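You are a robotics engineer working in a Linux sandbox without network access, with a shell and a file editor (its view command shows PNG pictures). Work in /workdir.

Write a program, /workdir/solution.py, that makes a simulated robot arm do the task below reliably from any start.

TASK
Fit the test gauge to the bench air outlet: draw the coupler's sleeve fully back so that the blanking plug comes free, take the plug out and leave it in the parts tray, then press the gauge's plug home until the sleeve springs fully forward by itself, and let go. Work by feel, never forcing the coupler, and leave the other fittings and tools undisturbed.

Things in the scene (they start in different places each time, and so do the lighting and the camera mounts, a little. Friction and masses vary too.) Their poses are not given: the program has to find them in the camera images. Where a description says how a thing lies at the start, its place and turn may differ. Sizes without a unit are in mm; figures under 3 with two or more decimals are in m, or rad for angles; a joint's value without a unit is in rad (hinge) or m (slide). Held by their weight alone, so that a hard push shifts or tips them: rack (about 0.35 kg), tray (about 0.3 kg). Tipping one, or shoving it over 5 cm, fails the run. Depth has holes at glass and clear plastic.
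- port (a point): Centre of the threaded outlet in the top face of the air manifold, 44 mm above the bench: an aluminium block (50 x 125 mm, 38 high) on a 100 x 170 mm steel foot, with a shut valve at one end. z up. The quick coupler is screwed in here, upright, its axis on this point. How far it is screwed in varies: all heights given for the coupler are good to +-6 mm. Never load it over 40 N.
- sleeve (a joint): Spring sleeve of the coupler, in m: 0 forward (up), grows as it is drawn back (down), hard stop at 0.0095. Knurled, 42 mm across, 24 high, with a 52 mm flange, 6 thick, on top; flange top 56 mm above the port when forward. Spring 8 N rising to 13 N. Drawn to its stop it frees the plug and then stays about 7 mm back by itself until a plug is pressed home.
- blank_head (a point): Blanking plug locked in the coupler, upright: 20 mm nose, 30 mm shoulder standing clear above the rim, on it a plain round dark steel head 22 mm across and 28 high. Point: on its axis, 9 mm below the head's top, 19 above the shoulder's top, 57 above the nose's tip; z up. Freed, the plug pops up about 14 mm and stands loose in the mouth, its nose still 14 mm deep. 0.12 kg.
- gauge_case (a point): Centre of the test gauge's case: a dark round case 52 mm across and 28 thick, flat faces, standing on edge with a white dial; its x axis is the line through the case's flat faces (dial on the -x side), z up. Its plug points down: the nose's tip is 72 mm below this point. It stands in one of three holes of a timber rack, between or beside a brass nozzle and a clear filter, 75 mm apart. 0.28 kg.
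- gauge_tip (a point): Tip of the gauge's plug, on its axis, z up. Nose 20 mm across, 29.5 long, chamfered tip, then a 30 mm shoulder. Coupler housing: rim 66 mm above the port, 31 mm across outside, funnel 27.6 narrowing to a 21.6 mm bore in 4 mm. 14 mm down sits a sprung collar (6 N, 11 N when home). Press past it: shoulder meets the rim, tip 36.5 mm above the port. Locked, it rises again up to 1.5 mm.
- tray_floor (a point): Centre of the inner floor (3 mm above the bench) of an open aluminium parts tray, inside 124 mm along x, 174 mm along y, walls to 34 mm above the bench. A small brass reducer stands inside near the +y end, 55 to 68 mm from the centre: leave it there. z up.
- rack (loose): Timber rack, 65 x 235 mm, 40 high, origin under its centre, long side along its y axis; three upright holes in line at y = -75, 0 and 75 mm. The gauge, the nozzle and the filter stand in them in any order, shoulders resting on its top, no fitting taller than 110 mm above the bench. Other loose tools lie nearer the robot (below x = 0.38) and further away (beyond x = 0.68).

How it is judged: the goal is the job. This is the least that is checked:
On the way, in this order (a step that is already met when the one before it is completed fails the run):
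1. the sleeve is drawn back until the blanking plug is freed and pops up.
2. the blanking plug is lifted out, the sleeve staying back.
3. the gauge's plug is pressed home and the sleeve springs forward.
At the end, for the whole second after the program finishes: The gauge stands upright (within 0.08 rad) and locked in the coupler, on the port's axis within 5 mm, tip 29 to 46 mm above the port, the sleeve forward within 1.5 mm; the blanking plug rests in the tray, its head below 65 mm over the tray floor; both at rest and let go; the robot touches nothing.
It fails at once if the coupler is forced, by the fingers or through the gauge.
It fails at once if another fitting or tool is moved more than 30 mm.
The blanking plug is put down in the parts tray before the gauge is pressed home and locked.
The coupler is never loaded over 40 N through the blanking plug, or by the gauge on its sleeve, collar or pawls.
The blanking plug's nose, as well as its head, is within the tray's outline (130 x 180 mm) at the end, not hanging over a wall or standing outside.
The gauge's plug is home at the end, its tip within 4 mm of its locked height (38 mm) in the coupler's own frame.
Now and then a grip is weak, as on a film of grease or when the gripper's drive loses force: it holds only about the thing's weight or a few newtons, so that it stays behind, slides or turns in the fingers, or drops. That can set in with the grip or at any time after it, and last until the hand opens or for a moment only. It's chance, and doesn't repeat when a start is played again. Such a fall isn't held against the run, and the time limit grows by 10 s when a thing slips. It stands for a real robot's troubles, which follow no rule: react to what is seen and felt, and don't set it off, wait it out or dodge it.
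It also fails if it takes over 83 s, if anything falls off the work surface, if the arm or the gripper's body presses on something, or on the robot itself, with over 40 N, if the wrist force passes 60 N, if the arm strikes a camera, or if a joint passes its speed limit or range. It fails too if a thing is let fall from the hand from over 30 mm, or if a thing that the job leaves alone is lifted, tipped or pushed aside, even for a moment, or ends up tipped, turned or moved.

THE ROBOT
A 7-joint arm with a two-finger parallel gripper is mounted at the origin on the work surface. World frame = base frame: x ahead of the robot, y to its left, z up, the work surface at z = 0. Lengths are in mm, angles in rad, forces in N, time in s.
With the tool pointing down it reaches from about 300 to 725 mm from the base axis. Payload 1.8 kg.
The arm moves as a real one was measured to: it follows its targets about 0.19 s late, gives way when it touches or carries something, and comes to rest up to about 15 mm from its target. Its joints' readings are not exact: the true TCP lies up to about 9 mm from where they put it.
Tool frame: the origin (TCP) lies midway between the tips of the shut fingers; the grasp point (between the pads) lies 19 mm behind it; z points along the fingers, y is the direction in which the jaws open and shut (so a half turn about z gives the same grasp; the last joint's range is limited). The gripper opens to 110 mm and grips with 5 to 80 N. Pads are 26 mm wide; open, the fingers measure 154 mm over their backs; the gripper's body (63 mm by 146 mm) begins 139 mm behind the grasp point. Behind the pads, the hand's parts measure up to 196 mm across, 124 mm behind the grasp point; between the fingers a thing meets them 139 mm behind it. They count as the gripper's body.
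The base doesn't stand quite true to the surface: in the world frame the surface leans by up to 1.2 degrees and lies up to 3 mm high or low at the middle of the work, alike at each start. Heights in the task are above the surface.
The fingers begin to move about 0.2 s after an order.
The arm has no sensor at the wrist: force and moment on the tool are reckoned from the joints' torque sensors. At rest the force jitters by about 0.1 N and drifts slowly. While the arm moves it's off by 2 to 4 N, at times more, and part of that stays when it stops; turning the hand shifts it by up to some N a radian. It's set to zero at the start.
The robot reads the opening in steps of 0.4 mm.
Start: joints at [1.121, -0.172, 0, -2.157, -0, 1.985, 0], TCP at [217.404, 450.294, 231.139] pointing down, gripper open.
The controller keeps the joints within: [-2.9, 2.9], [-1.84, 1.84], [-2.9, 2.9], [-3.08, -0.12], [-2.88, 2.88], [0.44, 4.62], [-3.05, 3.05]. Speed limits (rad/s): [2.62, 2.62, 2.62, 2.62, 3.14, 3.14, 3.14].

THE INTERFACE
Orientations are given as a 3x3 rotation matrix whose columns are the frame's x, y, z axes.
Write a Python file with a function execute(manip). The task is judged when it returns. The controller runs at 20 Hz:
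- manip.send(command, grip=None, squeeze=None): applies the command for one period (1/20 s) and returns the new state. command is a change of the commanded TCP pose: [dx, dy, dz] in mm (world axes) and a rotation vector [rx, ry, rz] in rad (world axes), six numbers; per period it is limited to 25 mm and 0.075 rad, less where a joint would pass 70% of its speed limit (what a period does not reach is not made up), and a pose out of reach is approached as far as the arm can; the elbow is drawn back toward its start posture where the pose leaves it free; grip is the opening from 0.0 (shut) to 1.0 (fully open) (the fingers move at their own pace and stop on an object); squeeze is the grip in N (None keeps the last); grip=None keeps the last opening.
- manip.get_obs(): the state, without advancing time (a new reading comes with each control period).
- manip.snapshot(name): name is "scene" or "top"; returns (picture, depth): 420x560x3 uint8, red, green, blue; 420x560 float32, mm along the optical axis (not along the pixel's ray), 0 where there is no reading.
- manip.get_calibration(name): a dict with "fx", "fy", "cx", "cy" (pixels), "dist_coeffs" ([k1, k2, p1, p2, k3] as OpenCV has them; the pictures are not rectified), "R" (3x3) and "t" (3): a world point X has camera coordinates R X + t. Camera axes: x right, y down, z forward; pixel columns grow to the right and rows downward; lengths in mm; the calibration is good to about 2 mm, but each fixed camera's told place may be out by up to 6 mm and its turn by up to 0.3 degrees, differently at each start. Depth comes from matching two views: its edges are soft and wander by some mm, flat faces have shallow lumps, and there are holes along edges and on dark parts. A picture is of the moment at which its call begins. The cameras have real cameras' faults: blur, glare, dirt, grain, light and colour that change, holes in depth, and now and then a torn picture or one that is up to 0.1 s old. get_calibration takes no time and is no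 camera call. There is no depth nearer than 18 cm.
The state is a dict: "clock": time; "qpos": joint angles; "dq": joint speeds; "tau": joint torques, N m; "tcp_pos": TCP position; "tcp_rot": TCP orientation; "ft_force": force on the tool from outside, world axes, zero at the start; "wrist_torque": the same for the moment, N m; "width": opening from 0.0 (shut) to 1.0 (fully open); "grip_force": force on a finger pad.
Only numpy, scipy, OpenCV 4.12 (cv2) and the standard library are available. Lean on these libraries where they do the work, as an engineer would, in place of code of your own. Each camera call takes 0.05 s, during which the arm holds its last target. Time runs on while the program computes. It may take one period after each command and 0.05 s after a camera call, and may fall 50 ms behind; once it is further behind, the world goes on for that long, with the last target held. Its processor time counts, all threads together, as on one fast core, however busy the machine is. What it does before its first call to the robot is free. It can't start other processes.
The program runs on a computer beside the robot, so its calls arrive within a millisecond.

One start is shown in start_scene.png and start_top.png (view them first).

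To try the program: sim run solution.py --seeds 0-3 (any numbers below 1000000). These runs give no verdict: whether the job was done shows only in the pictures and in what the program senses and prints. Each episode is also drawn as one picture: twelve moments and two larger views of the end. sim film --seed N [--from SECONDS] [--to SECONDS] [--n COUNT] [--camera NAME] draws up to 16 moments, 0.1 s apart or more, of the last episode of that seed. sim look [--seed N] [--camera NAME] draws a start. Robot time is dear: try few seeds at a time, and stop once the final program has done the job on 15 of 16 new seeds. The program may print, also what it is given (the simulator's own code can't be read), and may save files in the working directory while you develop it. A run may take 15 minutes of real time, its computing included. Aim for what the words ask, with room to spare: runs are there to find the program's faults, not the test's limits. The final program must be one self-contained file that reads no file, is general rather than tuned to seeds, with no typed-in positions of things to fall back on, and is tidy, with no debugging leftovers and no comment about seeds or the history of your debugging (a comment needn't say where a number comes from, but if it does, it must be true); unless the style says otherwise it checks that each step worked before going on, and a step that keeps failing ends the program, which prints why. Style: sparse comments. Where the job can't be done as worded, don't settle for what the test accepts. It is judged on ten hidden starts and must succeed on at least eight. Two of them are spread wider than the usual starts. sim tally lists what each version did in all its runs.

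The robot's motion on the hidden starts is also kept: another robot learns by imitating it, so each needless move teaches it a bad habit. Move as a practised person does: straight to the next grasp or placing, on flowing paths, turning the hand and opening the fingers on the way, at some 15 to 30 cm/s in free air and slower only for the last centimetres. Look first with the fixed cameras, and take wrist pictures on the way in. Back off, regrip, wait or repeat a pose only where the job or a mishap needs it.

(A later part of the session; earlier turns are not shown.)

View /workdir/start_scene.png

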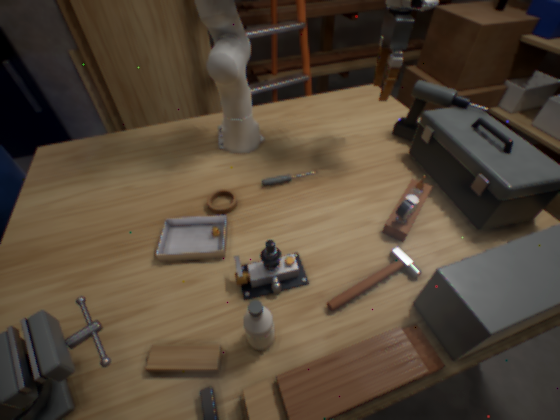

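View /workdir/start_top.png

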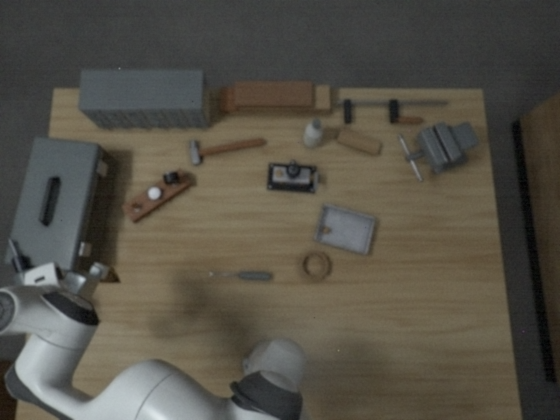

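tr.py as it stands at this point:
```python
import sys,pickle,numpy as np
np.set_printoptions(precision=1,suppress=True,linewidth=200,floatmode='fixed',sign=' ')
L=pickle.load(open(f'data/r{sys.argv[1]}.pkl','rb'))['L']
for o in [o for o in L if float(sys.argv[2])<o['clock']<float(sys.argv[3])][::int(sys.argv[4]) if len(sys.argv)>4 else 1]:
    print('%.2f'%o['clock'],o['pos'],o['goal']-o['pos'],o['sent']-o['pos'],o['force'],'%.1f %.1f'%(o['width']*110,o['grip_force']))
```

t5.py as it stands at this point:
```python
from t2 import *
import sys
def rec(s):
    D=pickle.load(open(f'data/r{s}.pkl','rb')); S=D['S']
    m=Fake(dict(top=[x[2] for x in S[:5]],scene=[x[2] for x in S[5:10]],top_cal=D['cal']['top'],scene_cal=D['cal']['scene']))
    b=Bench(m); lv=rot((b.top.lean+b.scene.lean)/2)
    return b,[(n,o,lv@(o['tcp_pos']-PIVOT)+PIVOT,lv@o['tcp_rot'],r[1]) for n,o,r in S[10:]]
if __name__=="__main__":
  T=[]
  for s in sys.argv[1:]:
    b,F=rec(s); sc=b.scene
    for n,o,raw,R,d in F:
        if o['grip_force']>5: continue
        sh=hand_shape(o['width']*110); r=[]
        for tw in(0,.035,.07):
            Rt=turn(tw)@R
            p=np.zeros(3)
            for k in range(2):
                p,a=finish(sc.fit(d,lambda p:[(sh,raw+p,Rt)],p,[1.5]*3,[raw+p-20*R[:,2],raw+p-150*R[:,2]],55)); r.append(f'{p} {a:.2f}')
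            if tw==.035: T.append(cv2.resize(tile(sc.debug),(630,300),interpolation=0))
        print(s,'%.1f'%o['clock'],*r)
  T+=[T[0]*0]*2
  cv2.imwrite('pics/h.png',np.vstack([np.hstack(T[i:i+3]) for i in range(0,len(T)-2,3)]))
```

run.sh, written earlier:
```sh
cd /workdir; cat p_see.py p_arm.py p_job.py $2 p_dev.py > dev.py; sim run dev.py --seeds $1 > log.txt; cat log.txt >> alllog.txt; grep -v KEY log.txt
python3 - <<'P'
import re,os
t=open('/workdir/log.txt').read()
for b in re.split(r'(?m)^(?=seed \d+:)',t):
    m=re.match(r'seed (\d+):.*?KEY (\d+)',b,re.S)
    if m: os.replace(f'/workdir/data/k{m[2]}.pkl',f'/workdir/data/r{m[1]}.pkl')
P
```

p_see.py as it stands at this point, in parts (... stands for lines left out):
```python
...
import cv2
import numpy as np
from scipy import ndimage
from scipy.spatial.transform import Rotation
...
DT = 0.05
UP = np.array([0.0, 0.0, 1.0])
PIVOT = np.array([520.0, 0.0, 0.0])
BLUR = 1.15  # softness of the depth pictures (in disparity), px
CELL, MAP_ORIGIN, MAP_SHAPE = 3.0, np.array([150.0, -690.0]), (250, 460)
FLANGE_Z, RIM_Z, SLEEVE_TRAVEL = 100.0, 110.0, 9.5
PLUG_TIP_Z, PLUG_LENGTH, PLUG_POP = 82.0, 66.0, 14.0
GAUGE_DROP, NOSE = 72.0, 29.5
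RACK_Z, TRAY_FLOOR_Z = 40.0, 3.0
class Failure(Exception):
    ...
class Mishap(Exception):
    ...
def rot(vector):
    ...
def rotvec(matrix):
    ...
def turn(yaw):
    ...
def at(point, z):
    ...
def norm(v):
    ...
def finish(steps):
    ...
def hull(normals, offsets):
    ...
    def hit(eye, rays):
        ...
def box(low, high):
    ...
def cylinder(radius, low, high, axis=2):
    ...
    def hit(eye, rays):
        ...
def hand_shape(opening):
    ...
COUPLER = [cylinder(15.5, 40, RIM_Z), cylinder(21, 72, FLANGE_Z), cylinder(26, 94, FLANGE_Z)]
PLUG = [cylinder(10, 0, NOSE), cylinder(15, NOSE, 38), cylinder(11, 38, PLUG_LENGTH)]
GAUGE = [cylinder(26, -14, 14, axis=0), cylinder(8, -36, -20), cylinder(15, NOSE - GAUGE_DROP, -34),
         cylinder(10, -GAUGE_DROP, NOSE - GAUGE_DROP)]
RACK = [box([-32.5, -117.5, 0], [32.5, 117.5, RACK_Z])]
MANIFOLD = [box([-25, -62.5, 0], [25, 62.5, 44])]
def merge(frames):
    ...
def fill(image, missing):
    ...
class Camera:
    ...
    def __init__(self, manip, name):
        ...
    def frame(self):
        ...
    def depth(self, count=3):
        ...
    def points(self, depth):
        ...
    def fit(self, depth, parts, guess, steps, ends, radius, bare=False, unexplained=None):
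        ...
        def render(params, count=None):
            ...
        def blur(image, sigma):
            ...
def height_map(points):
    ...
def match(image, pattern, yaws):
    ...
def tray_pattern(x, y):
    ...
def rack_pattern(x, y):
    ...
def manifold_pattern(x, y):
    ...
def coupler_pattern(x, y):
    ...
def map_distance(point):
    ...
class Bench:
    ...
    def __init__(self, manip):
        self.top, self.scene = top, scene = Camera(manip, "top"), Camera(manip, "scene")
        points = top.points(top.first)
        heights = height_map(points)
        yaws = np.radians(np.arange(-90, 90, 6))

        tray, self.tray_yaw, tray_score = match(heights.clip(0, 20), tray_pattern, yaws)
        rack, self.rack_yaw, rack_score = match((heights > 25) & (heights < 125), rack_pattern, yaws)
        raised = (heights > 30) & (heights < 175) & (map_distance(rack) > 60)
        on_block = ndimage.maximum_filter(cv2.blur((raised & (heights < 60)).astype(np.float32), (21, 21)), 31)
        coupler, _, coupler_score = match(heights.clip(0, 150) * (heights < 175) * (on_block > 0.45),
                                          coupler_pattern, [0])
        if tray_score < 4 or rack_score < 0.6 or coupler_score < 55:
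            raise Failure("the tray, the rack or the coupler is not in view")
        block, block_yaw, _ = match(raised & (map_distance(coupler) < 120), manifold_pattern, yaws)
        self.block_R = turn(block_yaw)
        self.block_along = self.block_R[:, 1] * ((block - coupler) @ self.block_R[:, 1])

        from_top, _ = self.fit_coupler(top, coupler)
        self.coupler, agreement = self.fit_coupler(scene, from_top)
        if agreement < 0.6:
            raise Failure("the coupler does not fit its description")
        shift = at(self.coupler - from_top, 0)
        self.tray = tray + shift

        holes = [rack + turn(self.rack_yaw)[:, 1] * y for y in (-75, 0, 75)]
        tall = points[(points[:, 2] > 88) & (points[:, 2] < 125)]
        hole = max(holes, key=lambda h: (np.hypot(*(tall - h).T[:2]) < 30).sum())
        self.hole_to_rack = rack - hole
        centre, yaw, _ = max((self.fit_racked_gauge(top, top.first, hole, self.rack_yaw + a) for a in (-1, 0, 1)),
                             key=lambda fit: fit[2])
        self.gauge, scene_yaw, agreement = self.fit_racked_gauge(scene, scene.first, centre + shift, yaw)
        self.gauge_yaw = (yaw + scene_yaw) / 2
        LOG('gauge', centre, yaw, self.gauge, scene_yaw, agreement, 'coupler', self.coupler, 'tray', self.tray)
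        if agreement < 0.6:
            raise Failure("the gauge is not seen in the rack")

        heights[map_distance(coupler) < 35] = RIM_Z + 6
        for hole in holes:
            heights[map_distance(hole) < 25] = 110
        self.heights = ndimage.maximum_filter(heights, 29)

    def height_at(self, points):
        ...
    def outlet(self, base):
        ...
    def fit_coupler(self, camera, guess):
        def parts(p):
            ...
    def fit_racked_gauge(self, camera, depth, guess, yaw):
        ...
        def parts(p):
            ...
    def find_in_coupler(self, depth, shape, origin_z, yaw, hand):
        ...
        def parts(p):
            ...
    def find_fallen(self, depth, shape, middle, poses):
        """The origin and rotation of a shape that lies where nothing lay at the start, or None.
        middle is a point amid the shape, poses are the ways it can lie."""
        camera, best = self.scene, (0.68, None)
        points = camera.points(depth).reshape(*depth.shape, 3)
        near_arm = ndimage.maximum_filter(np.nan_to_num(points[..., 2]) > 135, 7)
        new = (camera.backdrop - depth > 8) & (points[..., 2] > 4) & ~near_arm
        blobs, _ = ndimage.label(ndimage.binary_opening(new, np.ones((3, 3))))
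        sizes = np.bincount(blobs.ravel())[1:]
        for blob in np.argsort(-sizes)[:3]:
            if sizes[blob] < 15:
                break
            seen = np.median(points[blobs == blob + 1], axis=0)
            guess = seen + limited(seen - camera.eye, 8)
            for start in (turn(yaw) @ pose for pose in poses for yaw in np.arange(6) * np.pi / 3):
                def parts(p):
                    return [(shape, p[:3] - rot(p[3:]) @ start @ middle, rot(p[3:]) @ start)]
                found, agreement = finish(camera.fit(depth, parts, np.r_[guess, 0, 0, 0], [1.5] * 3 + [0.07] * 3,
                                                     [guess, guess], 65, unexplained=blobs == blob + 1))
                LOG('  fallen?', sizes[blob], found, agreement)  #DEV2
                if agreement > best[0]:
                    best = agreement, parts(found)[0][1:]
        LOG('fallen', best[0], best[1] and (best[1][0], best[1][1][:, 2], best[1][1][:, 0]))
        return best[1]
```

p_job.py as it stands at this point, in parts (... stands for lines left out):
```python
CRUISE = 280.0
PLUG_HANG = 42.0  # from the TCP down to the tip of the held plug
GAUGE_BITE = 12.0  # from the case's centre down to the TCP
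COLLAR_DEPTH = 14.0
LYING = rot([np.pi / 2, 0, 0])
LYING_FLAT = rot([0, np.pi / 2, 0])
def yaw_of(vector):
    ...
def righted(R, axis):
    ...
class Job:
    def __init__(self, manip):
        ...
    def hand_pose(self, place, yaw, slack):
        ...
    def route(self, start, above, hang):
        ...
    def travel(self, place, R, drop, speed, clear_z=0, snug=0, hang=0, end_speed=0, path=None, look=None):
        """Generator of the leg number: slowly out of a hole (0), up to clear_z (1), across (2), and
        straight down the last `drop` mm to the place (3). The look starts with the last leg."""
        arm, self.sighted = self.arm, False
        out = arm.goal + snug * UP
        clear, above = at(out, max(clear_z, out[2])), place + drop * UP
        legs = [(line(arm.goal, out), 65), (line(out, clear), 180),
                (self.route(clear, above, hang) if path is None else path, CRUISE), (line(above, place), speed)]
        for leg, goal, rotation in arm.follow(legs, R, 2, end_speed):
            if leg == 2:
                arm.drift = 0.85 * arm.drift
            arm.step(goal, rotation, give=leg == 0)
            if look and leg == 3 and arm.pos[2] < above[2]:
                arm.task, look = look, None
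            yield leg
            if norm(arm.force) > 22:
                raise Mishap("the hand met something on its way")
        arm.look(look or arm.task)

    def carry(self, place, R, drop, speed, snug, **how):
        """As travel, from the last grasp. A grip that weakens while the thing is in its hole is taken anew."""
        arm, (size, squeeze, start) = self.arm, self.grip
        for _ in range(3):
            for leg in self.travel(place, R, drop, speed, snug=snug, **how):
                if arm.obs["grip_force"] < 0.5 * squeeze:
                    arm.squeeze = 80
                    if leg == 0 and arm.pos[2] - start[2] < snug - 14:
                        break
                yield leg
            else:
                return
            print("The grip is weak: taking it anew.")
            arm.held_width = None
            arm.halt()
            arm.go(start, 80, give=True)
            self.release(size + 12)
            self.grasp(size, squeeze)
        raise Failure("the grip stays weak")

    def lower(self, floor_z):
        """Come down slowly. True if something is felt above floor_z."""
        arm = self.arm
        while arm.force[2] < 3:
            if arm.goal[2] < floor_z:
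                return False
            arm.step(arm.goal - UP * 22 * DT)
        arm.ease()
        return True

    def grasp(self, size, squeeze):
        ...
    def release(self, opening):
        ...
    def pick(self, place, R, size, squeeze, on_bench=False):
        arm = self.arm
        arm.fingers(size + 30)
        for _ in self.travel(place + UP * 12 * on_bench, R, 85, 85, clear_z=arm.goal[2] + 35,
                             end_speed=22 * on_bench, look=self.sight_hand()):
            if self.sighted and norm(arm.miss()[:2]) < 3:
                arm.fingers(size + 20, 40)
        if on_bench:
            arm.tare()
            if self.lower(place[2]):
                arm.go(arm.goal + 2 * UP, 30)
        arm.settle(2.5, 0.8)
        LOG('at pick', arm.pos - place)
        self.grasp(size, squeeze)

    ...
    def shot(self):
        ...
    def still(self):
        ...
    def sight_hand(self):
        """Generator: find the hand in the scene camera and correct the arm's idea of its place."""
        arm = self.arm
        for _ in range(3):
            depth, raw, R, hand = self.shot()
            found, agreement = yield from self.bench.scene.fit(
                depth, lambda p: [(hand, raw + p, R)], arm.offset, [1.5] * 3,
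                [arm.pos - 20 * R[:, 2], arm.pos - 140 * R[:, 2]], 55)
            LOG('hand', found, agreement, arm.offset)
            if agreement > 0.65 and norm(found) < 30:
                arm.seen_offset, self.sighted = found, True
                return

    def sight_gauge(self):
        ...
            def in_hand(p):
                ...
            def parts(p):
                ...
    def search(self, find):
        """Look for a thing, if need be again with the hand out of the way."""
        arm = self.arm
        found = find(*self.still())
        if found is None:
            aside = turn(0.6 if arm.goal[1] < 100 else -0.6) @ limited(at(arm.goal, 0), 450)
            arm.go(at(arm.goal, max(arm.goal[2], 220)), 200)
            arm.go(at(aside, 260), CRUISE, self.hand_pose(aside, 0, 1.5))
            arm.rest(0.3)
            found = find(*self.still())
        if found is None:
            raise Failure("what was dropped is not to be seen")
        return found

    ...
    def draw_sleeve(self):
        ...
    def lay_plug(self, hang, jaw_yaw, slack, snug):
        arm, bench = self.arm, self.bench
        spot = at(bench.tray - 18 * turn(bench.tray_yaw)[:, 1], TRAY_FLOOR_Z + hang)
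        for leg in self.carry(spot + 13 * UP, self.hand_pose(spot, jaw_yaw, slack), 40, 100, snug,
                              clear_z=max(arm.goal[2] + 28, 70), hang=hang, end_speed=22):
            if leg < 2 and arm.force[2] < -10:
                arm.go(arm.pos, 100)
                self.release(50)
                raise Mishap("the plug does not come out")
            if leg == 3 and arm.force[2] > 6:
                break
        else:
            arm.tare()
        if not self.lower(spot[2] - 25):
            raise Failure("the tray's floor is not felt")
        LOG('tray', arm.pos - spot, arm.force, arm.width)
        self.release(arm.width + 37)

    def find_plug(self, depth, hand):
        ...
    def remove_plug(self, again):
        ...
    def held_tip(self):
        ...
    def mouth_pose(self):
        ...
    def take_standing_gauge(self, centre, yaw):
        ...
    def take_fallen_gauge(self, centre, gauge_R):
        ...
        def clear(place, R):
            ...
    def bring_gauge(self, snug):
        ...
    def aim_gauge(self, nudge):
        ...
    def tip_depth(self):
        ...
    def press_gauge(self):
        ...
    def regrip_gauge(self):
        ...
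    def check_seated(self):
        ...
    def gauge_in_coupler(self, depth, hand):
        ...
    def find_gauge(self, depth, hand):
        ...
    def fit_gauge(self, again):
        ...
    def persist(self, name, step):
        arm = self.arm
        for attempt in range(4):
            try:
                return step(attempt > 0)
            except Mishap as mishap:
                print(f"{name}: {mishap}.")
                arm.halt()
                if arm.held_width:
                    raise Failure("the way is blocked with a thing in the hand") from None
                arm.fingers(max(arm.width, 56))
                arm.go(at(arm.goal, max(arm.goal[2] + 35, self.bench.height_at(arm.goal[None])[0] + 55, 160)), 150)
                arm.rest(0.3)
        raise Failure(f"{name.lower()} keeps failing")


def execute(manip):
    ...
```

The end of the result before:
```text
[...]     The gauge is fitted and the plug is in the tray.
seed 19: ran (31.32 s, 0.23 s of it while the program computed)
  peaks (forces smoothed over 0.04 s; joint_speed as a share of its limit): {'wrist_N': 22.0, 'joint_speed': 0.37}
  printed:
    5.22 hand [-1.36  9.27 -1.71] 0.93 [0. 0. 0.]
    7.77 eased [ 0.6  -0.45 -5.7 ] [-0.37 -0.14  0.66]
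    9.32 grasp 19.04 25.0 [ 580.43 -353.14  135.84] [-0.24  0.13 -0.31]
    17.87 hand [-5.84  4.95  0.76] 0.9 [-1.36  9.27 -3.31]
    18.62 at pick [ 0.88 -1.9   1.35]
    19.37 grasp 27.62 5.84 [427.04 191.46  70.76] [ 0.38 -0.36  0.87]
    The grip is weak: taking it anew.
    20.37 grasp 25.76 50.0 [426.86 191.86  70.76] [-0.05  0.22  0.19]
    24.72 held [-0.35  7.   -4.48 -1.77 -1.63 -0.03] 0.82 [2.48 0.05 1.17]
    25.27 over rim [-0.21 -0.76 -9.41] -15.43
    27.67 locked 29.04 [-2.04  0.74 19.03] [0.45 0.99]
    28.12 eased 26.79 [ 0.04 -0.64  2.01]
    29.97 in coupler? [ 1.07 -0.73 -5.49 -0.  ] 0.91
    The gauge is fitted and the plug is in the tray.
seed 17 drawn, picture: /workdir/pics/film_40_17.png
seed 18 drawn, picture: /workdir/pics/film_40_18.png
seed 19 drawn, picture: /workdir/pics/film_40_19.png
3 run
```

```bash
cd /workdir; sim film --seed 17 --from 23.5 --to 29 --n 12; python3 tr.py 17 24 28.5 3;python3 - <<'E'
import pickle,numpy as np
np.set_printoptions(precision=2,suppress=True)
L=pickle.load(open('/workdir/data/r17.pkl','rb'))['L']
for o in [o for o in L if 24<o['clock']<28.5][::5]: print(round(o['clock'],1),o['qpos'],o['R'][:,2],o['gR'][:,2])
E
python3 tr.py 18 33.5 37.2 4
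```

View /workdir/pics/film_40_17.png

```text
picture: /workdir/pics/part_1_17.png
24.04 [511.4 -55.6 270.2] [-0.7  0.9  1.5] [-6.8  2.8  8.1] [-0.4  1.1  0.3] 56.0 0.0
24.19 [510.0 -55.5 270.5] [ 0.7  0.7  6.7] [-4.4  3.3 14.6] [-1.0  1.0  0.4] 74.3 0.0
24.34 [509.1 -55.6 274.5] [  1.9   1.0  14.5] [-1.3  4.3 21.9] [-0.5  0.9  0.4] 79.9 0.0
24.49 [509.9 -55.1 284.7] [  2.4   2.0  18.0] [  1.1   5.3  22.2] [ 0.9  0.4 -2.2] 79.9 0.0
24.64 [511.2 -53.5 297.6] [  6.6   5.9  13.5] [  6.1   9.0  16.1] [-0.6  0.4 -0.3] 79.9 0.0
24.79 [513.8 -48.5 308.8] [ 16.0  13.0   1.9] [ 16.7  14.8   3.9] [-1.5 -0.2  1.4] 79.9 0.0
24.94 [521.9 -38.4 312.7] [ 25.0  20.1 -11.9] [ 26.5  19.5 -10.8] [-0.7  0.2  2.1] 79.9 0.0
25.09 [536.2 -23.9 305.3] [ 28.2  23.3 -23.5] [ 30.6  20.9 -21.1] [-0.5  0.9  3.2] 79.9 0.0
25.24 [553.5  -7.9 287.9] [ 25.0  21.4 -32.0] [ 28.9  19.0 -26.7] [-1.4  0.3  2.1] 79.9 0.0
25.39 [ 569.8    6.9  264.0] [ 17.9  16.0 -38.5] [ 22.9  14.1 -30.2] [ 1.4  0.7 -0.9] 79.9 0.0
25.54 [ 582.3   17.4  235.6] [ 10.5  10.6 -42.7] [ 16.1   9.8 -31.9] [ 4.2  0.2  1.1] 79.9 0.0
25.69 [ 590.5   23.2  204.5] [  4.6   7.1 -43.4] [ 10.8   8.3 -30.5] [ 3.0 -0.7  0.6] 79.9 0.0
25.84 [ 596.5   26.7  172.8] [ -0.6   4.3 -38.9] [  9.0   4.4 -26.6] [ 2.7 -1.3  0.3] 79.9 0.0
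25.99 [ 599.0   29.7  144.4] [ -2.9   1.5 -30.6] [  2.9   0.6 -19.2] [ 2.8 -0.9  0.2] 79.9 0.0
26.14 [ 595.3   31.8  123.8] [  0.7  -0.5 -25.0] [  9.1  -2.8 -15.8] [ 2.4 -1.4 -0.5] 79.9 0.0
26.29 [ 597.9   32.1  109.8] [ -1.9  -0.8 -24.0] [  4.0  -4.8 -18.7] [ 3.8  0.3 -1.3] 79.9 0.0
26.49 [ 599.1   30.5   92.0] [ -3.1   0.7 -19.0] [ -0.1  -1.5 -15.9] [ 2.5 -0.1 -0.1] 79.9 0.0
26.64 [ 597.6   31.0   80.0] [ -1.5   0.2 -19.8] [  2.0  -1.8 -17.9] [ 3.9 -1.9  1.5] 79.9 0.0
26.84 [ 596.4   31.8   64.1] [ -0.4  -0.6 -16.4] [  3.1  -3.6 -15.1] [ 4.6 -0.3  1.9] 79.9 0.5
26.99 [ 596.5   31.4   61.5] [ -0.4  -0.2 -25.2] [  3.1  -2.7 -30.8] [ 4.9 -1.3 10.7] 79.9 4.6
27.19 [ 597.2   30.6   60.2] [ -1.2   0.6 -32.1] [  1.5  -1.6 -44.1] [ 5.2 -0.6 19.4] 79.9 8.9
27.34 [ 597.4   30.4   59.4] [ -1.4   0.9 -33.4] [  1.1  -0.9 -51.2] [ 5.0 -1.1 24.8] 79.9 11.6
27.49 [ 597.4   30.4   59.1] [ -1.4   0.8 -31.7] [  1.0  -0.4 -56.0] [ 5.4 -1.2 28.0] 79.9 13.1
27.64 [ 597.4   30.4   58.9] [ -1.3   0.8 -25.8] [  1.2  -0.2 -55.4] [ 5.3 -1.4 29.9] 79.9 14.0
27.79 [ 597.4   30.3   58.9] [ -1.3   0.9 -12.5] [ -3.5  -0.0 -43.7] [ 5.1 -1.2 29.8] 79.9 13.9
27.94 [ 598.0   30.4   59.5] [-1.9  0.8  6.5] [ -6.8   0.3 -28.6] [ 5.6 -1.6 24.6] 79.9 11.4
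28.09 [ 596.5   31.2   60.5] [-0.5  0.1 27.5] [ -6.6  -0.0 -10.7] [ 4.4 -0.5 17.1] 79.9 7.9
28.24 [ 595.5   32.1   63.0] [ 0.5 -0.8 47.3] [-4.7 -2.3 24.1] [ 4.0 -1.3  2.7] 79.9 2.0
28.39 [ 594.7   32.1   72.0] [ 1.3 -0.9 59.1] [-3.9 -2.0 38.9] [ 2.8 -0.6 -1.4] 79.9 0.0
24.0 [ 0.05 -0.16 -0.17 -2.03 -0.02  1.87  1.13] [ 0. -0. -1.] [-0.  0. -1.]
24.3 [ 0.04 -0.16 -0.15 -2.03 -0.02  1.86  1.13] [-0.   -0.01 -1.  ] [-0.  0. -1.]
24.5 [ 0.03 -0.16 -0.14 -1.98 -0.02  1.82  1.13] [-0. -0. -1.] [-0.  0. -1.]
24.8 [ 0.02 -0.16 -0.13 -1.93 -0.01  1.77  1.12] [ 0.  0. -1.] [-0.02  0.02 -1.  ]
25.0 [ 0.02 -0.09 -0.11 -1.85  0.02  1.73  1.07] [-0.02  0.03 -1.  ] [-0.07  0.06 -1.  ]
25.3 [ 0.02  0.08 -0.09 -1.71  0.08  1.69  0.92] [-0.09  0.07 -0.99] [-0.17  0.11 -0.98]
25.5 [-0.    0.28 -0.05 -1.55  0.12  1.62  0.71] [-0.19  0.11 -0.98] [-0.28  0.14 -0.95]
25.8 [-0.03  0.46 -0.01 -1.41  0.14  1.57  0.51] [-0.29  0.13 -0.95] [-0.34  0.14 -0.93]
26.0 [-0.05  0.58  0.01 -1.35  0.14  1.57  0.39] [-0.34  0.14 -0.93] [-0.36  0.14 -0.92]
26.3 [-0.05  0.62  0.02 -1.35  0.13  1.59  0.35] [-0.36  0.15 -0.92] [-0.36  0.14 -0.92]
26.6 [-0.05  0.64  0.02 -1.38  0.13  1.64  0.33] [-0.36  0.14 -0.92] [-0.36  0.14 -0.92]
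26.9 [-0.05  0.66  0.02 -1.41  0.13  1.69  0.33] [-0.36  0.14 -0.92] [-0.36  0.14 -0.92]
27.2 [-0.05  0.66  0.02 -1.41  0.13  1.69  0.33] [-0.36  0.14 -0.92] [-0.36  0.14 -0.92]
27.4 [-0.05  0.66  0.02 -1.41  0.12  1.7   0.33] [-0.36  0.14 -0.92] [-0.36  0.14 -0.92]
27.7 [-0.05  0.66  0.03 -1.41  0.12  1.7   0.33] [-0.36  0.14 -0.92] [-0.36  0.14 -0.92]
27.9 [-0.06  0.66  0.03 -1.41  0.12  1.7   0.33] [-0.36  0.14 -0.92] [-0.36  0.14 -0.92]
28.2 [-0.06  0.66  0.03 -1.41  0.12  1.69  0.33] [-0.36  0.14 -0.92] [-0.36  0.14 -0.92]
28.4 [-0.06  0.66  0.03 -1.38  0.12  1.64  0.33] [-0.37  0.14 -0.92] [-0.36  0.14 -0.92]
33.53 [ 570.2 -390.8  186.2] [  0.4  -0.5 -11.2] [ 7.5 -7.4  3.2] [ 1.6 -1.2 -6.0] 25.8 60.0
33.73 [ 570.3 -391.2  175.8] [ 0.0  0.1 -6.0] [ 7.6 -7.5  9.0] [ 0.3  1.3 -0.3] 25.8 60.0
33.93 [ 570.8 -391.6  170.7] [-0.3  0.3 -5.3] [ 6.6 -6.6  9.5] [-0.7  0.0  1.8] 25.8 60.0
34.13 [ 570.2 -391.0  167.2] [ 0.5 -0.4 -6.3] [ 5.6 -6.3  8.5] [-0.7 -0.2  1.7] 25.8 60.0
34.33 [ 569.3 -390.9  164.0] [ 0.6 -0.0 -7.5] [ 8.0 -7.4  7.8] [ 0.5 -0.5  2.9] 25.8 60.0
34.53 [ 569.0 -391.9  160.7] [ 0.3  0.3 -9.4] [ 7.2 -5.5  5.1] [ 0.6 -1.2  1.6] 25.8 60.0
34.73 [ 569.3 -392.0  155.2] [ -0.2   0.1 -11.9] [ 6.5 -5.7  2.7] [-1.6 -1.3  1.0] 25.8 60.0
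34.93 [ 570.4 -393.0  154.0] [ -0.1   0.3 -18.7] [-0.6 -1.7 -4.2] [-5.5  1.1  7.9] 25.8 60.0
35.13 [ 569.9 -392.9  153.3] [  0.2  -0.0 -26.0] [ -4.8   0.4 -11.5] [-2.0 -0.7  8.0] 25.8 60.0
35.33 [ 569.5 -392.8  152.2] [  0.2  -0.1 -32.9] [ -5.8   0.6 -18.2] [ 0.5 -1.9  9.3] 25.8 60.0
35.53 [ 569.2 -392.7  149.2] [  0.2  -0.0 -37.9] [ -7.1   1.2 -23.1] [ 0.8 -1.7 10.3] 25.8 60.0
35.73 [ 568.8 -392.5  145.3] [  0.1  -0.1 -42.0] [ -7.5   1.4 -27.3] [  0.5   2.0  13.1] 25.8 60.0
35.93 [ 568.7 -392.5  141.7] [  0.1  -0.0 -44.0] [-10.0   4.4 -29.2] [  1.3   0.8  14.7] 25.8 60.0
36.13 [ 568.6 -392.6  138.5] [ -0.2   0.1 -46.5] [ -7.7   4.0 -31.5] [  0.4   1.0  16.0] 25.8 60.0
36.33 [ 568.9 -392.7  138.4] [ -0.0   0.0 -51.9] [-12.1   7.0 -37.2] [-0.6  0.9 17.5] 25.8 60.0
36.53 [ 568.9 -392.6  138.3] [  0.0  -0.0 -57.4] [-14.3   8.6 -42.6] [-0.5  0.9 19.0] 25.8 60.0
36.73 [ 568.9 -392.7  138.5] [ -0.1   0.0 -33.7] [-11.1   6.1 -16.1] [ 0.3 -0.3 15.0] 25.8 60.0
36.93 [ 569.4 -393.0  140.2] [ -0.4   0.3 -11.4] [-2.2 -0.5  6.5] [-1.7  1.3  8.8] 25.8 60.0
37.13 [ 569.4 -393.0  141.0] [-0.2  0.1 -0.7] [-0.2 -1.9 16.3] [ 0.9 -0.3  0.9] 25.8 60.0
```

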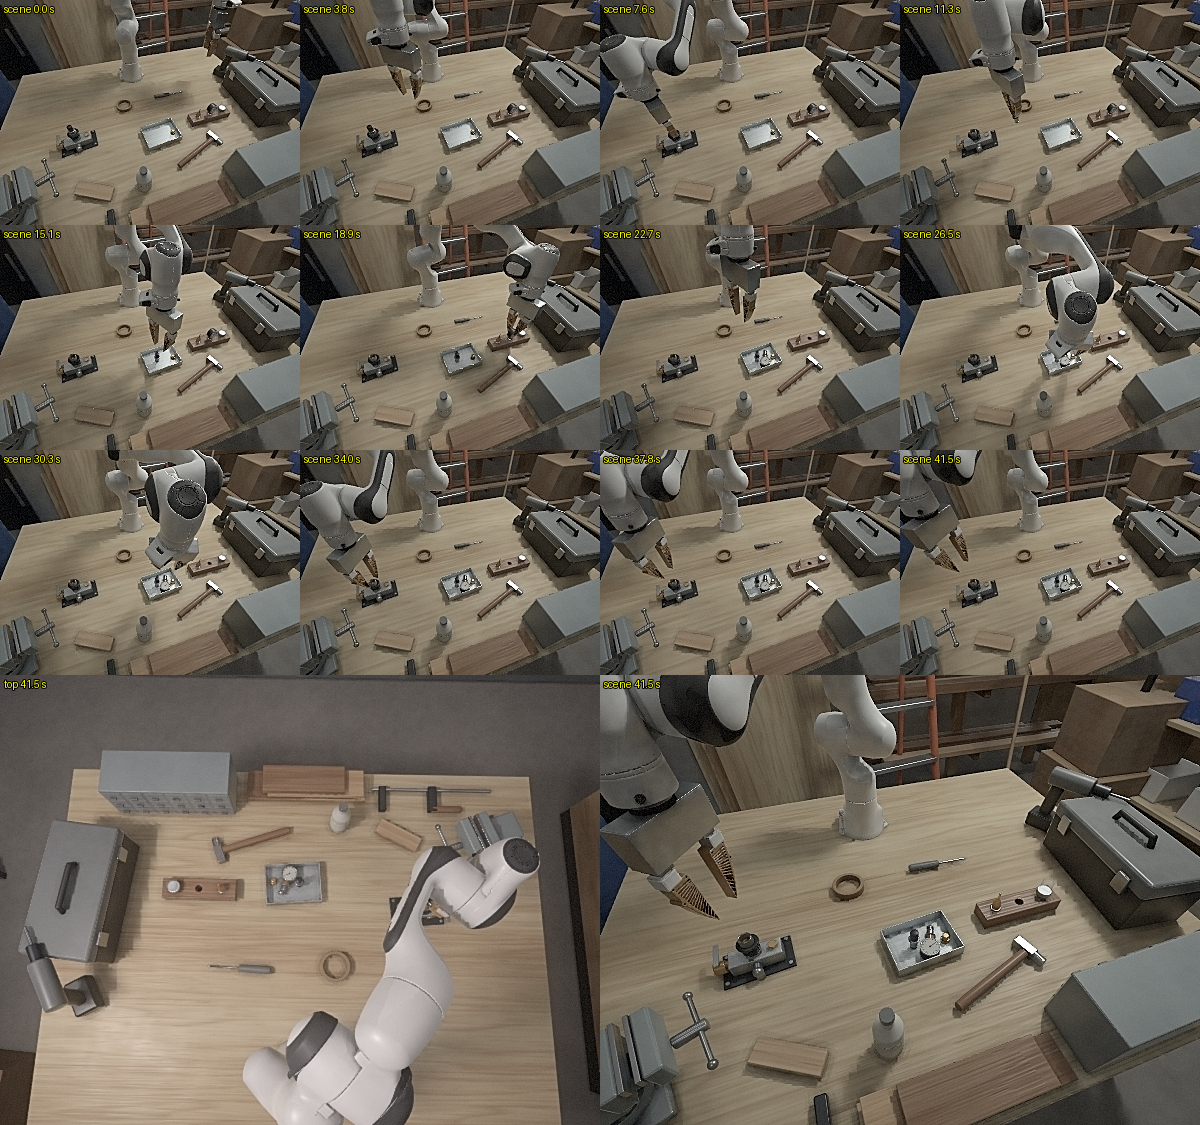

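```bash
cd /workdir; python3 - <<'E'
s=open('p_see.py').read()
s=s.replace("self.scene, (0.68, None)","self.scene, (0.78, None)")
s=s.replace("        new = (camera.backdrop - depth > 8) & (points[..., 2] > 4) & ~near_arm\n","""        on_coupler = np.linalg.norm((points - self.coupler)[..., :2], axis=-1) < 35
        new = (camera.backdrop - depth > 8) & (points[..., 2] > 4) & ~near_arm & ~on_coupler
""").replace("np.argsort(-sizes)[:3]","np.argsort(-sizes)[:4]")
s=s.replace("                if agreement > best[0]:","                if agreement > best[0] and norm((found[:3] - self.coupler)[:2]) > 35:")
open('p_see.py','w').write(s)
s=open('p_job.py').read()
s=s.replace('''            if norm(arm.force) > 22:
                raise''','''            if norm(arm.force) > 16:
                arm.recoil()
                raise''')
s=s.replace("clear_z=arm.goal[2] + 35,","clear_z=min(arm.goal[2] + 35, 150),")
s=s.replace('''                arm.rest(0.3)
        raise Failure(f"{name''','''                arm.rest(0.4)
                arm.tare()
        raise Failure(f"{name''')
s=s.replace("                arm.go(arm.pos, 100)\n","                arm.recoil()\n")
open('p_job.py','w').write(s)
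s=open('p_arm.py').read()
s=s.replace('''    def push(''','''    def recoil(self):
        """Draw the target back to where the hand is."""
        self.task, self.goal, self.drift = None, self.pos + limited(self.force, 4), np.zeros(3)
        self.past = [(self.clock, self.goal - self.offset, self.goal_R)]
        self.rest(0.3)

    def push(''')
open('p_arm.py','w').write(s)
E
cat inj.py > i_gd.py; echo "inject((2,1.75))" >> i_gd.py
cat > i_turn.py <<'E'

_pick = Job.pick
def _p(self, place, R, size, squeeze, **k):
    if squeeze == 50 and not hasattr(self, 'did'):
        self.did = 1; place = place + 14 * UP; R = R @ rot([0, 0.3, 0])
    _pick(self, place, R, size, squeeze, **k)
Job.pick = _p
E
cat > i_slip.py <<'E'

_press = Job.press_gauge
def _p(self):
    if not hasattr(self, 'did'): self.did = 1; self.arm.squeeze = 5
    return _press(self)
Job.press_gauge = _p
E
cat > i_rim.py <<'E'

_press = Job.press_gauge
def _p(self):
    if not hasattr(self, 'did'):
        self.did = 1; self.arm.go(self.arm.goal + [5, 7, 0], 30)
    return _press(self)
Job.press_gauge = _p
E
F='fallen\?| near | sleeve | felt | tray |drawn|^. run|printed'; bash run.sh 17,20 i_gd.py | grep -Ev "$F"; for t in turn slip rim; do echo == $t; bash run.sh 2 i_$t.py | grep -Ev "$F" | awk 'NR<3||NR>7'; done
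```

```text
seed 17: ran (39.28 s, 0.68 s of it while the program computed)
  peaks (forces smoothed over 0.04 s; joint_speed as a share of its limit): {'wrist_N': 25.26, 'joint_speed': 0.31}
    5.12 hand [ 7.3   5.37 -4.59] 0.91 [0. 0. 0.]
    7.83 eased [ 1.94  1.04 -7.39] [ 0.85 -0.27 -0.08]
    9.38 grasp 18.67 25.0 [ 484.54 -385.58  129.23] [-1.22 -0.11  0.41]
    17.12 hand [-1.77  2.4  -0.77] 0.91 [ 7.3   5.37 -4.26]
    17.88 at pick [-1.52 -0.88  0.17]
    18.88 grasp 25.76 49.99 [539.86 320.36  71.58] [-1.37 -0.13  4.21]
    INJECT 20.675
    Fitting the gauge: it slipped out of the fingers.
    23.02 in rack? [-1.65  2.54  0.  ] 0.08
    23.02 in coupler? [-36.7  -28.49 -37.11   0.27] 0.11
    23.41 fallen 0.93 (array([527.37, 130.22,  25.47]), array([ 0.22, -0.94,  0.27]), array([ 0.98,  0.22, -0.02]))
    23.51 plans [(np.float64(0.35), 0.8), (np.float64(-0.55), 0.8), (np.float64(0.4), 0.8), (np.float64(-1.96), 0.8), (np.float64(0.4), 0.8), (0.4, 0.8), (0.4, 0.8), (0.4, 0.8), (0.4, 0.8), (0.4, 0.8)] False
    25.86 hand [2.11 3.73 3.01] 0.86 [ 7.3   5.37 -4.26]
    26.96 at pick [1.24 1.38 6.17]
    27.91 grasp 25.76 59.98 [528.31 138.76  24.5 ] [-1.23  0.6  -1.61]
    32.36 held [ 7.45  3.75 -8.41 -3.79 -5.73 -0.05] 0.9 [-0.94  1.18  4.19]
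    33.16 over rim [ 0.81 -0.19  0.43] -5.51
    35.56 locked 25.89 [-3.82  2.47 19.84] [-16.2   1.4]
    36.06 eased 23.91 [-0.52  0.22  0.59]
    37.91 in coupler? [ 0.07  1.46 -5.29 -0.11] 0.9
    The gauge is fitted and the plug is in the tray.
seed 20: ran (43.87 s, 0.92 s of it while the program computed)
  peaks (forces smoothed over 0.04 s; joint_speed as a share of its limit): {'wrist_N': 21.77, 'joint_speed': 0.37}
    5.21 hand [ 2.07  2.8  -2.93] 0.93 [0. 0. 0.]
    7.76 eased [ 0.27 -0.26 -8.59] [-0.4   0.24  0.82]
    9.31 grasp 19.04 25.0 [ 605.33 -333.94  140.14] [-0.59  0.13  0.59]
    16.46 hand [-1.49  0.47 -6.08] 0.87 [ 2.07  2.8  -1.72]
    17.11 at pick [-0.2  -0.15  2.17]
    17.86 grasp 25.76 49.97 [404.88 213.69  70.74] [ 0.23  0.13 -0.71]
    INJECT 19.6583
    Fitting the gauge: it slipped out of the fingers.
    22.01 in rack? [-2.03 -1.93  0.  ] 0.07
    22.01 in coupler? [-32.19 -30.2  -36.34   0.52] 0.04
    22.61 fallen 0.94 (array([475.37,  11.73,  26.05]), array([ 0.38, -0.9 ,  0.24]), array([ 0.92,  0.38, -0.03]))
    22.68 plans [(0.4, 0.8), (0.4, 0.8), (0.4, 0.8), (0.4, 0.8), (0.4, 0.8)] False
    25.03 hand [1.53 2.1  1.84] 0.84 [ 2.07  2.8  -1.72]
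    26.23 at pick [-0.03  0.22  1.82]
    26.98 grasp 26.13 59.07 [472.92  18.47  19.81] [ 0.51  1.13 -0.02]
    31.18 held [ 1.95  3.39 -4.34 -1.88 -4.43 -0.05] 0.85 [-1.65 -0.45  2.08]
    31.98 over rim [ 0.71 -0.72  0.53] -5.42
    34.23 blocked -1.28 [-0.04  0.66 14.04] [0.09 0.14]
    34.68 eased -2.48 [1.07 0.96 0.88]
    The gauge is not home (blocked): trying again.
    36.63 held [ 1.74  2.92 -4.65  4.09  1.43 -0.02] 0.88 [-1.8   0.06  2.35]
    37.53 over rim [-0.32  0.27 -1.05] -7.08
    40.13 locked 27.04 [-2.01  3.34 18.98] [-18.98   2.66]
    40.63 eased 24.81 [2.62 0.11 0.62]
    42.48 in coupler? [ 0.7   1.18 -7.33 -0.03] 0.92
    The gauge is fitted and the plug is in the tray.
== turn
seed 2: ran (29.91 s, 0.21 s of it while the program computed)
  peaks (forces smoothed over 0.04 s; joint_speed as a share of its limit): {'wrist_N': 21.32, 'joint_speed': 0.21}
    17.71 grasp 25.76 49.76 [612.28 265.61  85.08] [-0.04  0.2   1.12]
    21.01 held [-3.56  7.54 -5.24 -0.3  13.51 -0.28] 0.86 [0.13 0.37 2.65]
    22.86 held [-3.4   8.64 -3.56 -0.93  2.8  -0.03] 0.88 [0.92 0.14 1.27]
    23.86 over rim [ 0.81  0.44 -1.15] -7.14
    26.26 locked 29.38 [ 0.56 -0.54 18.41] [-11.69   0.78]
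    26.71 eased 27.37 [-0.2  -2.31  1.02]
    28.56 in coupler? [ 0.55 -1.1  -6.23 -0.03] 0.93
    The gauge is fitted and the plug is in the tray.
== slip
seed 2: ran (31.8 s, 0.25 s of it while the program computed)
  peaks (forces smoothed over 0.04 s; joint_speed as a share of its limit): {'wrist_N': 22.24, 'joint_speed': 0.22}
    17.88 grasp 26.13 49.74 [611.99 265.27  71.24] [-0.79 -0.18  3.05]
    21.28 held [-3.4   7.09 -4.72  1.56 -2.61 -0.01] 0.85 [-0.24 -0.02  2.19]
    21.73 over rim [ 0.51  0.02 -9.71] -15.71
    24.18 slipped 38.84 [ 0.22 -0.57 12.15] [-0.06  0.71]
    24.68 eased 35.15 [-0.42  0.14 -2.19]
    The gauge is not home (slipped): trying again.
    26.38 grasp 25.76 49.91 [600.75 -11.2  155.89] [ 1.4  -0.05 -1.14]
    26.73 held [-3.29  7.88 -1.87 -2.44  4.99 -0.02] 0.87 [ 0.53 -0.19 -0.65]
    26.78 over rim [0.26 0.65 1.3 ] 19.25
    28.13 locked 28.6 [-1.48 -0.35 19.21] [-0.43  0.17]
    28.58 eased 26.37 [ 0.01 -0.17  2.09]
    30.43 in coupler? [ 0.55 -0.82 -6.7  -0.01] 0.94
    The gauge is fitted and the plug is in the tray.
== rim
seed 2: ran (32.27 s, 0.12 s of it while the program computed)
  peaks (forces smoothed over 0.04 s; joint_speed as a share of its limit): {'wrist_N': 22.27, 'joint_speed': 0.22}
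    17.82 grasp 25.76 49.86 [611.86 265.4   71.49] [-0.79 -0.04  2.25]
    21.23 held [-3.36  8.38 -0.68  1.79 -1.82  0.  ] 0.83 [ 1.07 -1.06 -1.82]
    22.57 over rim [0.77 0.08 0.4 ] -5.61
    23.82 blocked -4.76 [ 0.25 -0.53 14.67] [0.18 1.08]
    24.12 eased -5.22 [ 0.83 -0.76  5.14]
    The gauge is not home (blocked): trying again.
    25.23 held [-3.43  7.61 -2.09 -0.06  6.07  0.02] 0.89 [ 0.32 -0.87 -0.4 ]
    26.23 over rim [-0.18  0.05 -1.08] -7.08
    28.73 locked 31.02 [-0.73  0.04 19.35] [0.19 0.64]
    29.12 eased 28.69 [ 0.46  0.03 -0.34]
    30.98 in coupler? [-0.2  -1.22 -7.71 -0.01] 0.94
    The gauge is fitted and the plug is in the tray.
```

```bash
cd /workdir; python3 - <<'E'
s=open('p_see.py').read()
a=s.index("        raised = (heights > 30)"); b=s.index("        self.coupler, agreement = self.fit_coupler(scene")
s=s[:a]+'''        if tray_score < 4 or rack_score < 0.6:
            raise Failure("the tray or the rack is not in view")

        # Other things are as tall and slim as the coupler: go on to the next until the shape agrees.
        raised, tall = (heights > 30) & (heights < 175), heights.clip(0, 150) * (heights < 175)
        for _ in range(5):
            coupler = match(tall, coupler_pattern, [0])[0]
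            block, block_yaw, block_score = match(raised & (map_distance(coupler) < 120), manifold_pattern, yaws[::2])
            self.block_R = turn(block_yaw)
            self.block_along = self.block_R[:, 1] * ((block - coupler) @ self.block_R[:, 1])
            from_top, agreement = self.fit_coupler(top, coupler)
            LOG('candidate', coupler, from_top, agreement, block_score)
            if agreement > 0.75 and abs(from_top[2]) < 12 and block_score > 0.5:
                break
            tall[map_distance(coupler) < 45] = 0
        else:
            raise Failure("the coupler is not in view")
'''+s[b:]
a=s.index("        tall = points[(points"); b=s.index("        self.gauge, scene_yaw")
s=s[:a]+'''        high, fits = points[(points[:, 2] > 85) & (points[:, 2] < 125)], []
        for hole in holes:
            if (np.hypot(*(high - hole).T[:2]) < 30).sum() > 25:
                self.hole_to_rack = rack - hole
                fits += [(*self.fit_racked_gauge(top, top.first, hole, self.rack_yaw + a), rack - hole)
                         for a in (-1, 0, 1)]
        LOG('holes', [int((np.hypot(*(high - hole).T[:2]) < 30).sum()) for hole in holes], [round(f[2], 2) for f in fits])
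        if not fits:
            raise Failure("the gauge is not seen in the rack")
        centre, yaw, _, self.hole_to_rack = max(fits, key=lambda fit: fit[2])
'''+s[b:]
s=s.replace("        if tray_score < 4 or","        LOG('scores', tray_score, rack_score, [match(np.where(map_distance(c) < 100, 0, im), p, yaws)[2] for c, im, p in ((tray, heights.clip(0, 20), tray_pattern), (rack, (heights > 25) & (heights < 125), rack_pattern))] if DEV else '')\n        if tray_score < 4 or")
s=s.replace("DT = 0.05","DEV = False  #DEV\nDT = 0.05")
open('p_see.py','w').write(s)
s=open('p_job.py').read()
s=s.replace('''        while arm.force[2] < 3:
            if arm.goal[2] < floor_z:
                return False
            arm.step(arm.goal - UP * 22 * DT)
''','''        resting = 0
        while resting < 2:
            if arm.goal[2] < floor_z:
                return False
            arm.step(arm.goal - UP * 22 * DT)
            resting = resting + 1 if arm.force[2] > 2.5 and arm.raws[0][2] - arm.raw[2] < 0.5 else 0
''').replace("leg == 3 and arm.force[2] > 6:\n                break","leg == 3 and arm.force[2] > 9:\n                arm.recoil()\n                break")
s=s.replace("            if norm(arm.force) > 16:","            if min(norm(load - arm.zero) for load in arm.loads[-2:]) > 15:")
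s=s.replace("        for _ in range(3):\n            for leg in self.travel","        for _ in range(4):\n            for leg in self.travel")
s=s.replace("if not self.lower(spot[2] - 25):","if not self.lower(spot[2] - 30):")
open('p_job.py','w').write(s)
E
cat > t8.py <<'E'
from t5 import *
import p_see,glob,re
p_see.DEV=True
def lg(*a):
    if a[0]!='gauge': print(a[0],*[np.round(x,2) for x in a[1:]],end=' | ')
    else: print('g %.2f'%a[5])
p_see.LOG=lg
for s in range(21):
    print(s,end=' ')
    if s<12: Bench(fake(s))
    else: rec(s)
mx=[]
for f in glob.glob('data/r*.pkl'):
    L=pickle.load(open(f,'rb'))['L']; P=np.array([o['pos'] for o in L]); v=np.linalg.norm(np.diff(P,axis=0),axis=1)*20
    mx.append(max(np.linalg.norm(o['force']) for o,x in zip(L[1:],v) if x>120))
print(np.sort(mx))
E
python3 t8.py
```

```text
0 scores 10.98 0.95 [4.86 0.49] | candidate [660.  -3.   0.] [658.28  -2.26  -7.12] 0.85 0.87 | holes [  0 119   0] [0.88 0.88 0.74] | g 0.93
1 scores 12.06 0.97 [4.57 0.46] | candidate [759. -75.   0.] [751.8  -74.9    9.33] 0.79 0.63 | holes [  0 115   0] [0.9  0.96 0.96] | g 0.91
2 scores 11.01 0.94 [5.63 0.47] | candidate [ 744. -141.    0.] [ 736.68 -138.45    8.98] 0.85 0.68 | holes [  0   0 111] [0.81 0.84 0.81] | g 0.94
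3 scores 11.09 0.91 [4.55 0.44] | candidate [ 747. -168.    0.] [ 738.79 -163.21   12.51] 0.84 0.59 | candidate [666. 549.   0.] [645.39 546.2   35.08] 0.48 0.4 | candidate [ 513. -417.    0.] [ 513.22 -414.32    1.94] 0.94 0.81 | holes [  0   0 116] [0.95 0.94 0.94] | g 0.94
4 scores 11.57 0.92 [4.29 0.46] | candidate [ 750. -144.    0.] [ 743.33 -143.14    9.75] 0.76 0.63 | holes [  0   0 123] [0.88 0.88 0.88] | g 0.94
5 scores 9.2 0.92 [4.58 0.5 ] | candidate [ 756. -153.    0.] [ 749.59 -151.27    8.96] 0.82 0.68 | holes [104   0   0] [0.88 0.87 0.85] | g 0.95
6 scores 9.97 0.9 [4.62 0.52] | candidate [ 744. -150.    0.] [ 736.61 -148.13    9.4 ] 0.78 0.67 | holes [  0   0 135] [0.92 0.92 0.92] | g 0.94
7 scores 12.98 0.92 [5.39 0.47] | candidate [ 759. -135.    0.] [ 761.33 -134.94   10.12] 0.83 0.64 | holes [122   0   0] [0.94 0.95 0.64] | g 0.94
8 scores 8.84 0.97 [4.69 0.45] | candidate [ 735. -138.    0.] [ 726.26 -136.99    9.93] 0.88 0.59 | holes [  0 107   0] [0.93 0.93 0.47] | g 0.95
9 scores 11.9 0.93 [5.71 0.47] | candidate [759. -90.   0.] [759.27 -90.36   9.72] 0.83 0.62 | holes [  0   0 119] [0.88 0.91 0.82] | g 0.93
10 scores 10.6 0.93 [4.92 0.46] | candidate [534. -84.   0.] [533.45 -83.59   3.8 ] 0.93 0.82 | holes [  0   0 118] [0.93 0.93 0.93] | g 0.91
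11 scores 9.89 0.95 [5.05 0.49] | candidate [ 744. -135.    0.] [ 740.68 -132.5     9.38] 0.1 0.71 | candidate [ 495. -345.    0.] [ 491.99 -341.73   -0.9 ] 0.93 0.82 | holes [  0   0 127] [0.89 0.9  0.9 ] | g 0.89
12 scores 10.49 0.94 [5.65 0.49] | candidate [600. 108.   0.] [597.77 106.41  -3.85] 0.92 0.85 | holes [114   0   0] [0.96 0.96 0.61] | g 0.94
13 scores 11.29 0.93 [4.84 0.56] | candidate [ 759. -132.    0.] [ 765.32 -132.48    7.68] 0.85 0.6 | holes [119   0   0] [0.95 0.95 0.86] | g 0.94
14 scores 10.65 0.92 [4.98 0.5 ] | candidate [ 732. -180.    0.] [ 723.48 -178.41    4.52] 0.93 0.59 | holes [  0   0 110] [0.87 0.87 0.79] | g 0.94
15 scores 10.7 0.92 [4.79 0.47] | candidate [ 459. -357.    0.] [ 457.6  -354.47    1.66] 0.91 0.87 | holes [107   0   0] [0.92 0.92 0.92] | g 0.94
16 scores 10.6 0.9 [4.37 0.46] | candidate [594. -54.   0.] [590.35 -55.34   3.26] 0.9 0.85 | holes [  0 132   0] [0.95 0.95 0.95] | g 0.93
17 scores 10.73 0.97 [5.34 0.5 ] | candidate [ 759. -123.    0.] [ 757.89 -124.3     9.31] 0.86 0.66 | holes [  0 123   0] [0.64 0.94 0.94] | g 0.91
18 scores 10.0 0.96 [4.75 0.51] | candidate [ 741. -126.    0.] [ 733.72 -125.52    9.31] 0.93 0.7 | holes [  0   0 102] [0.79 0.84 0.84] | g 0.93
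19 scores 11.26 0.93 [5.13 0.5 ] | candidate [ 594. -348.    0.] [ 588.85 -345.62    0.12] 0.83 0.85 | holes [  0   0 129] [0.94 0.95 0.94] | g 0.91
20 scores 8.87 0.95 [4.87 0.49] | candidate [ 759. -132.    0.] [ 750.16 -130.01    8.34] 0.87 0.64 | holes [97  0  0] [0.8 0.8 0.8] | g 0.89
[ 4.35  4.42  4.42  4.57  4.66  5.15  5.18  5.3   5.3   5.69  6.52  6.54  6.58  6.75  6.76  7.23  7.4   7.66  8.31 11.42 14.48]
```

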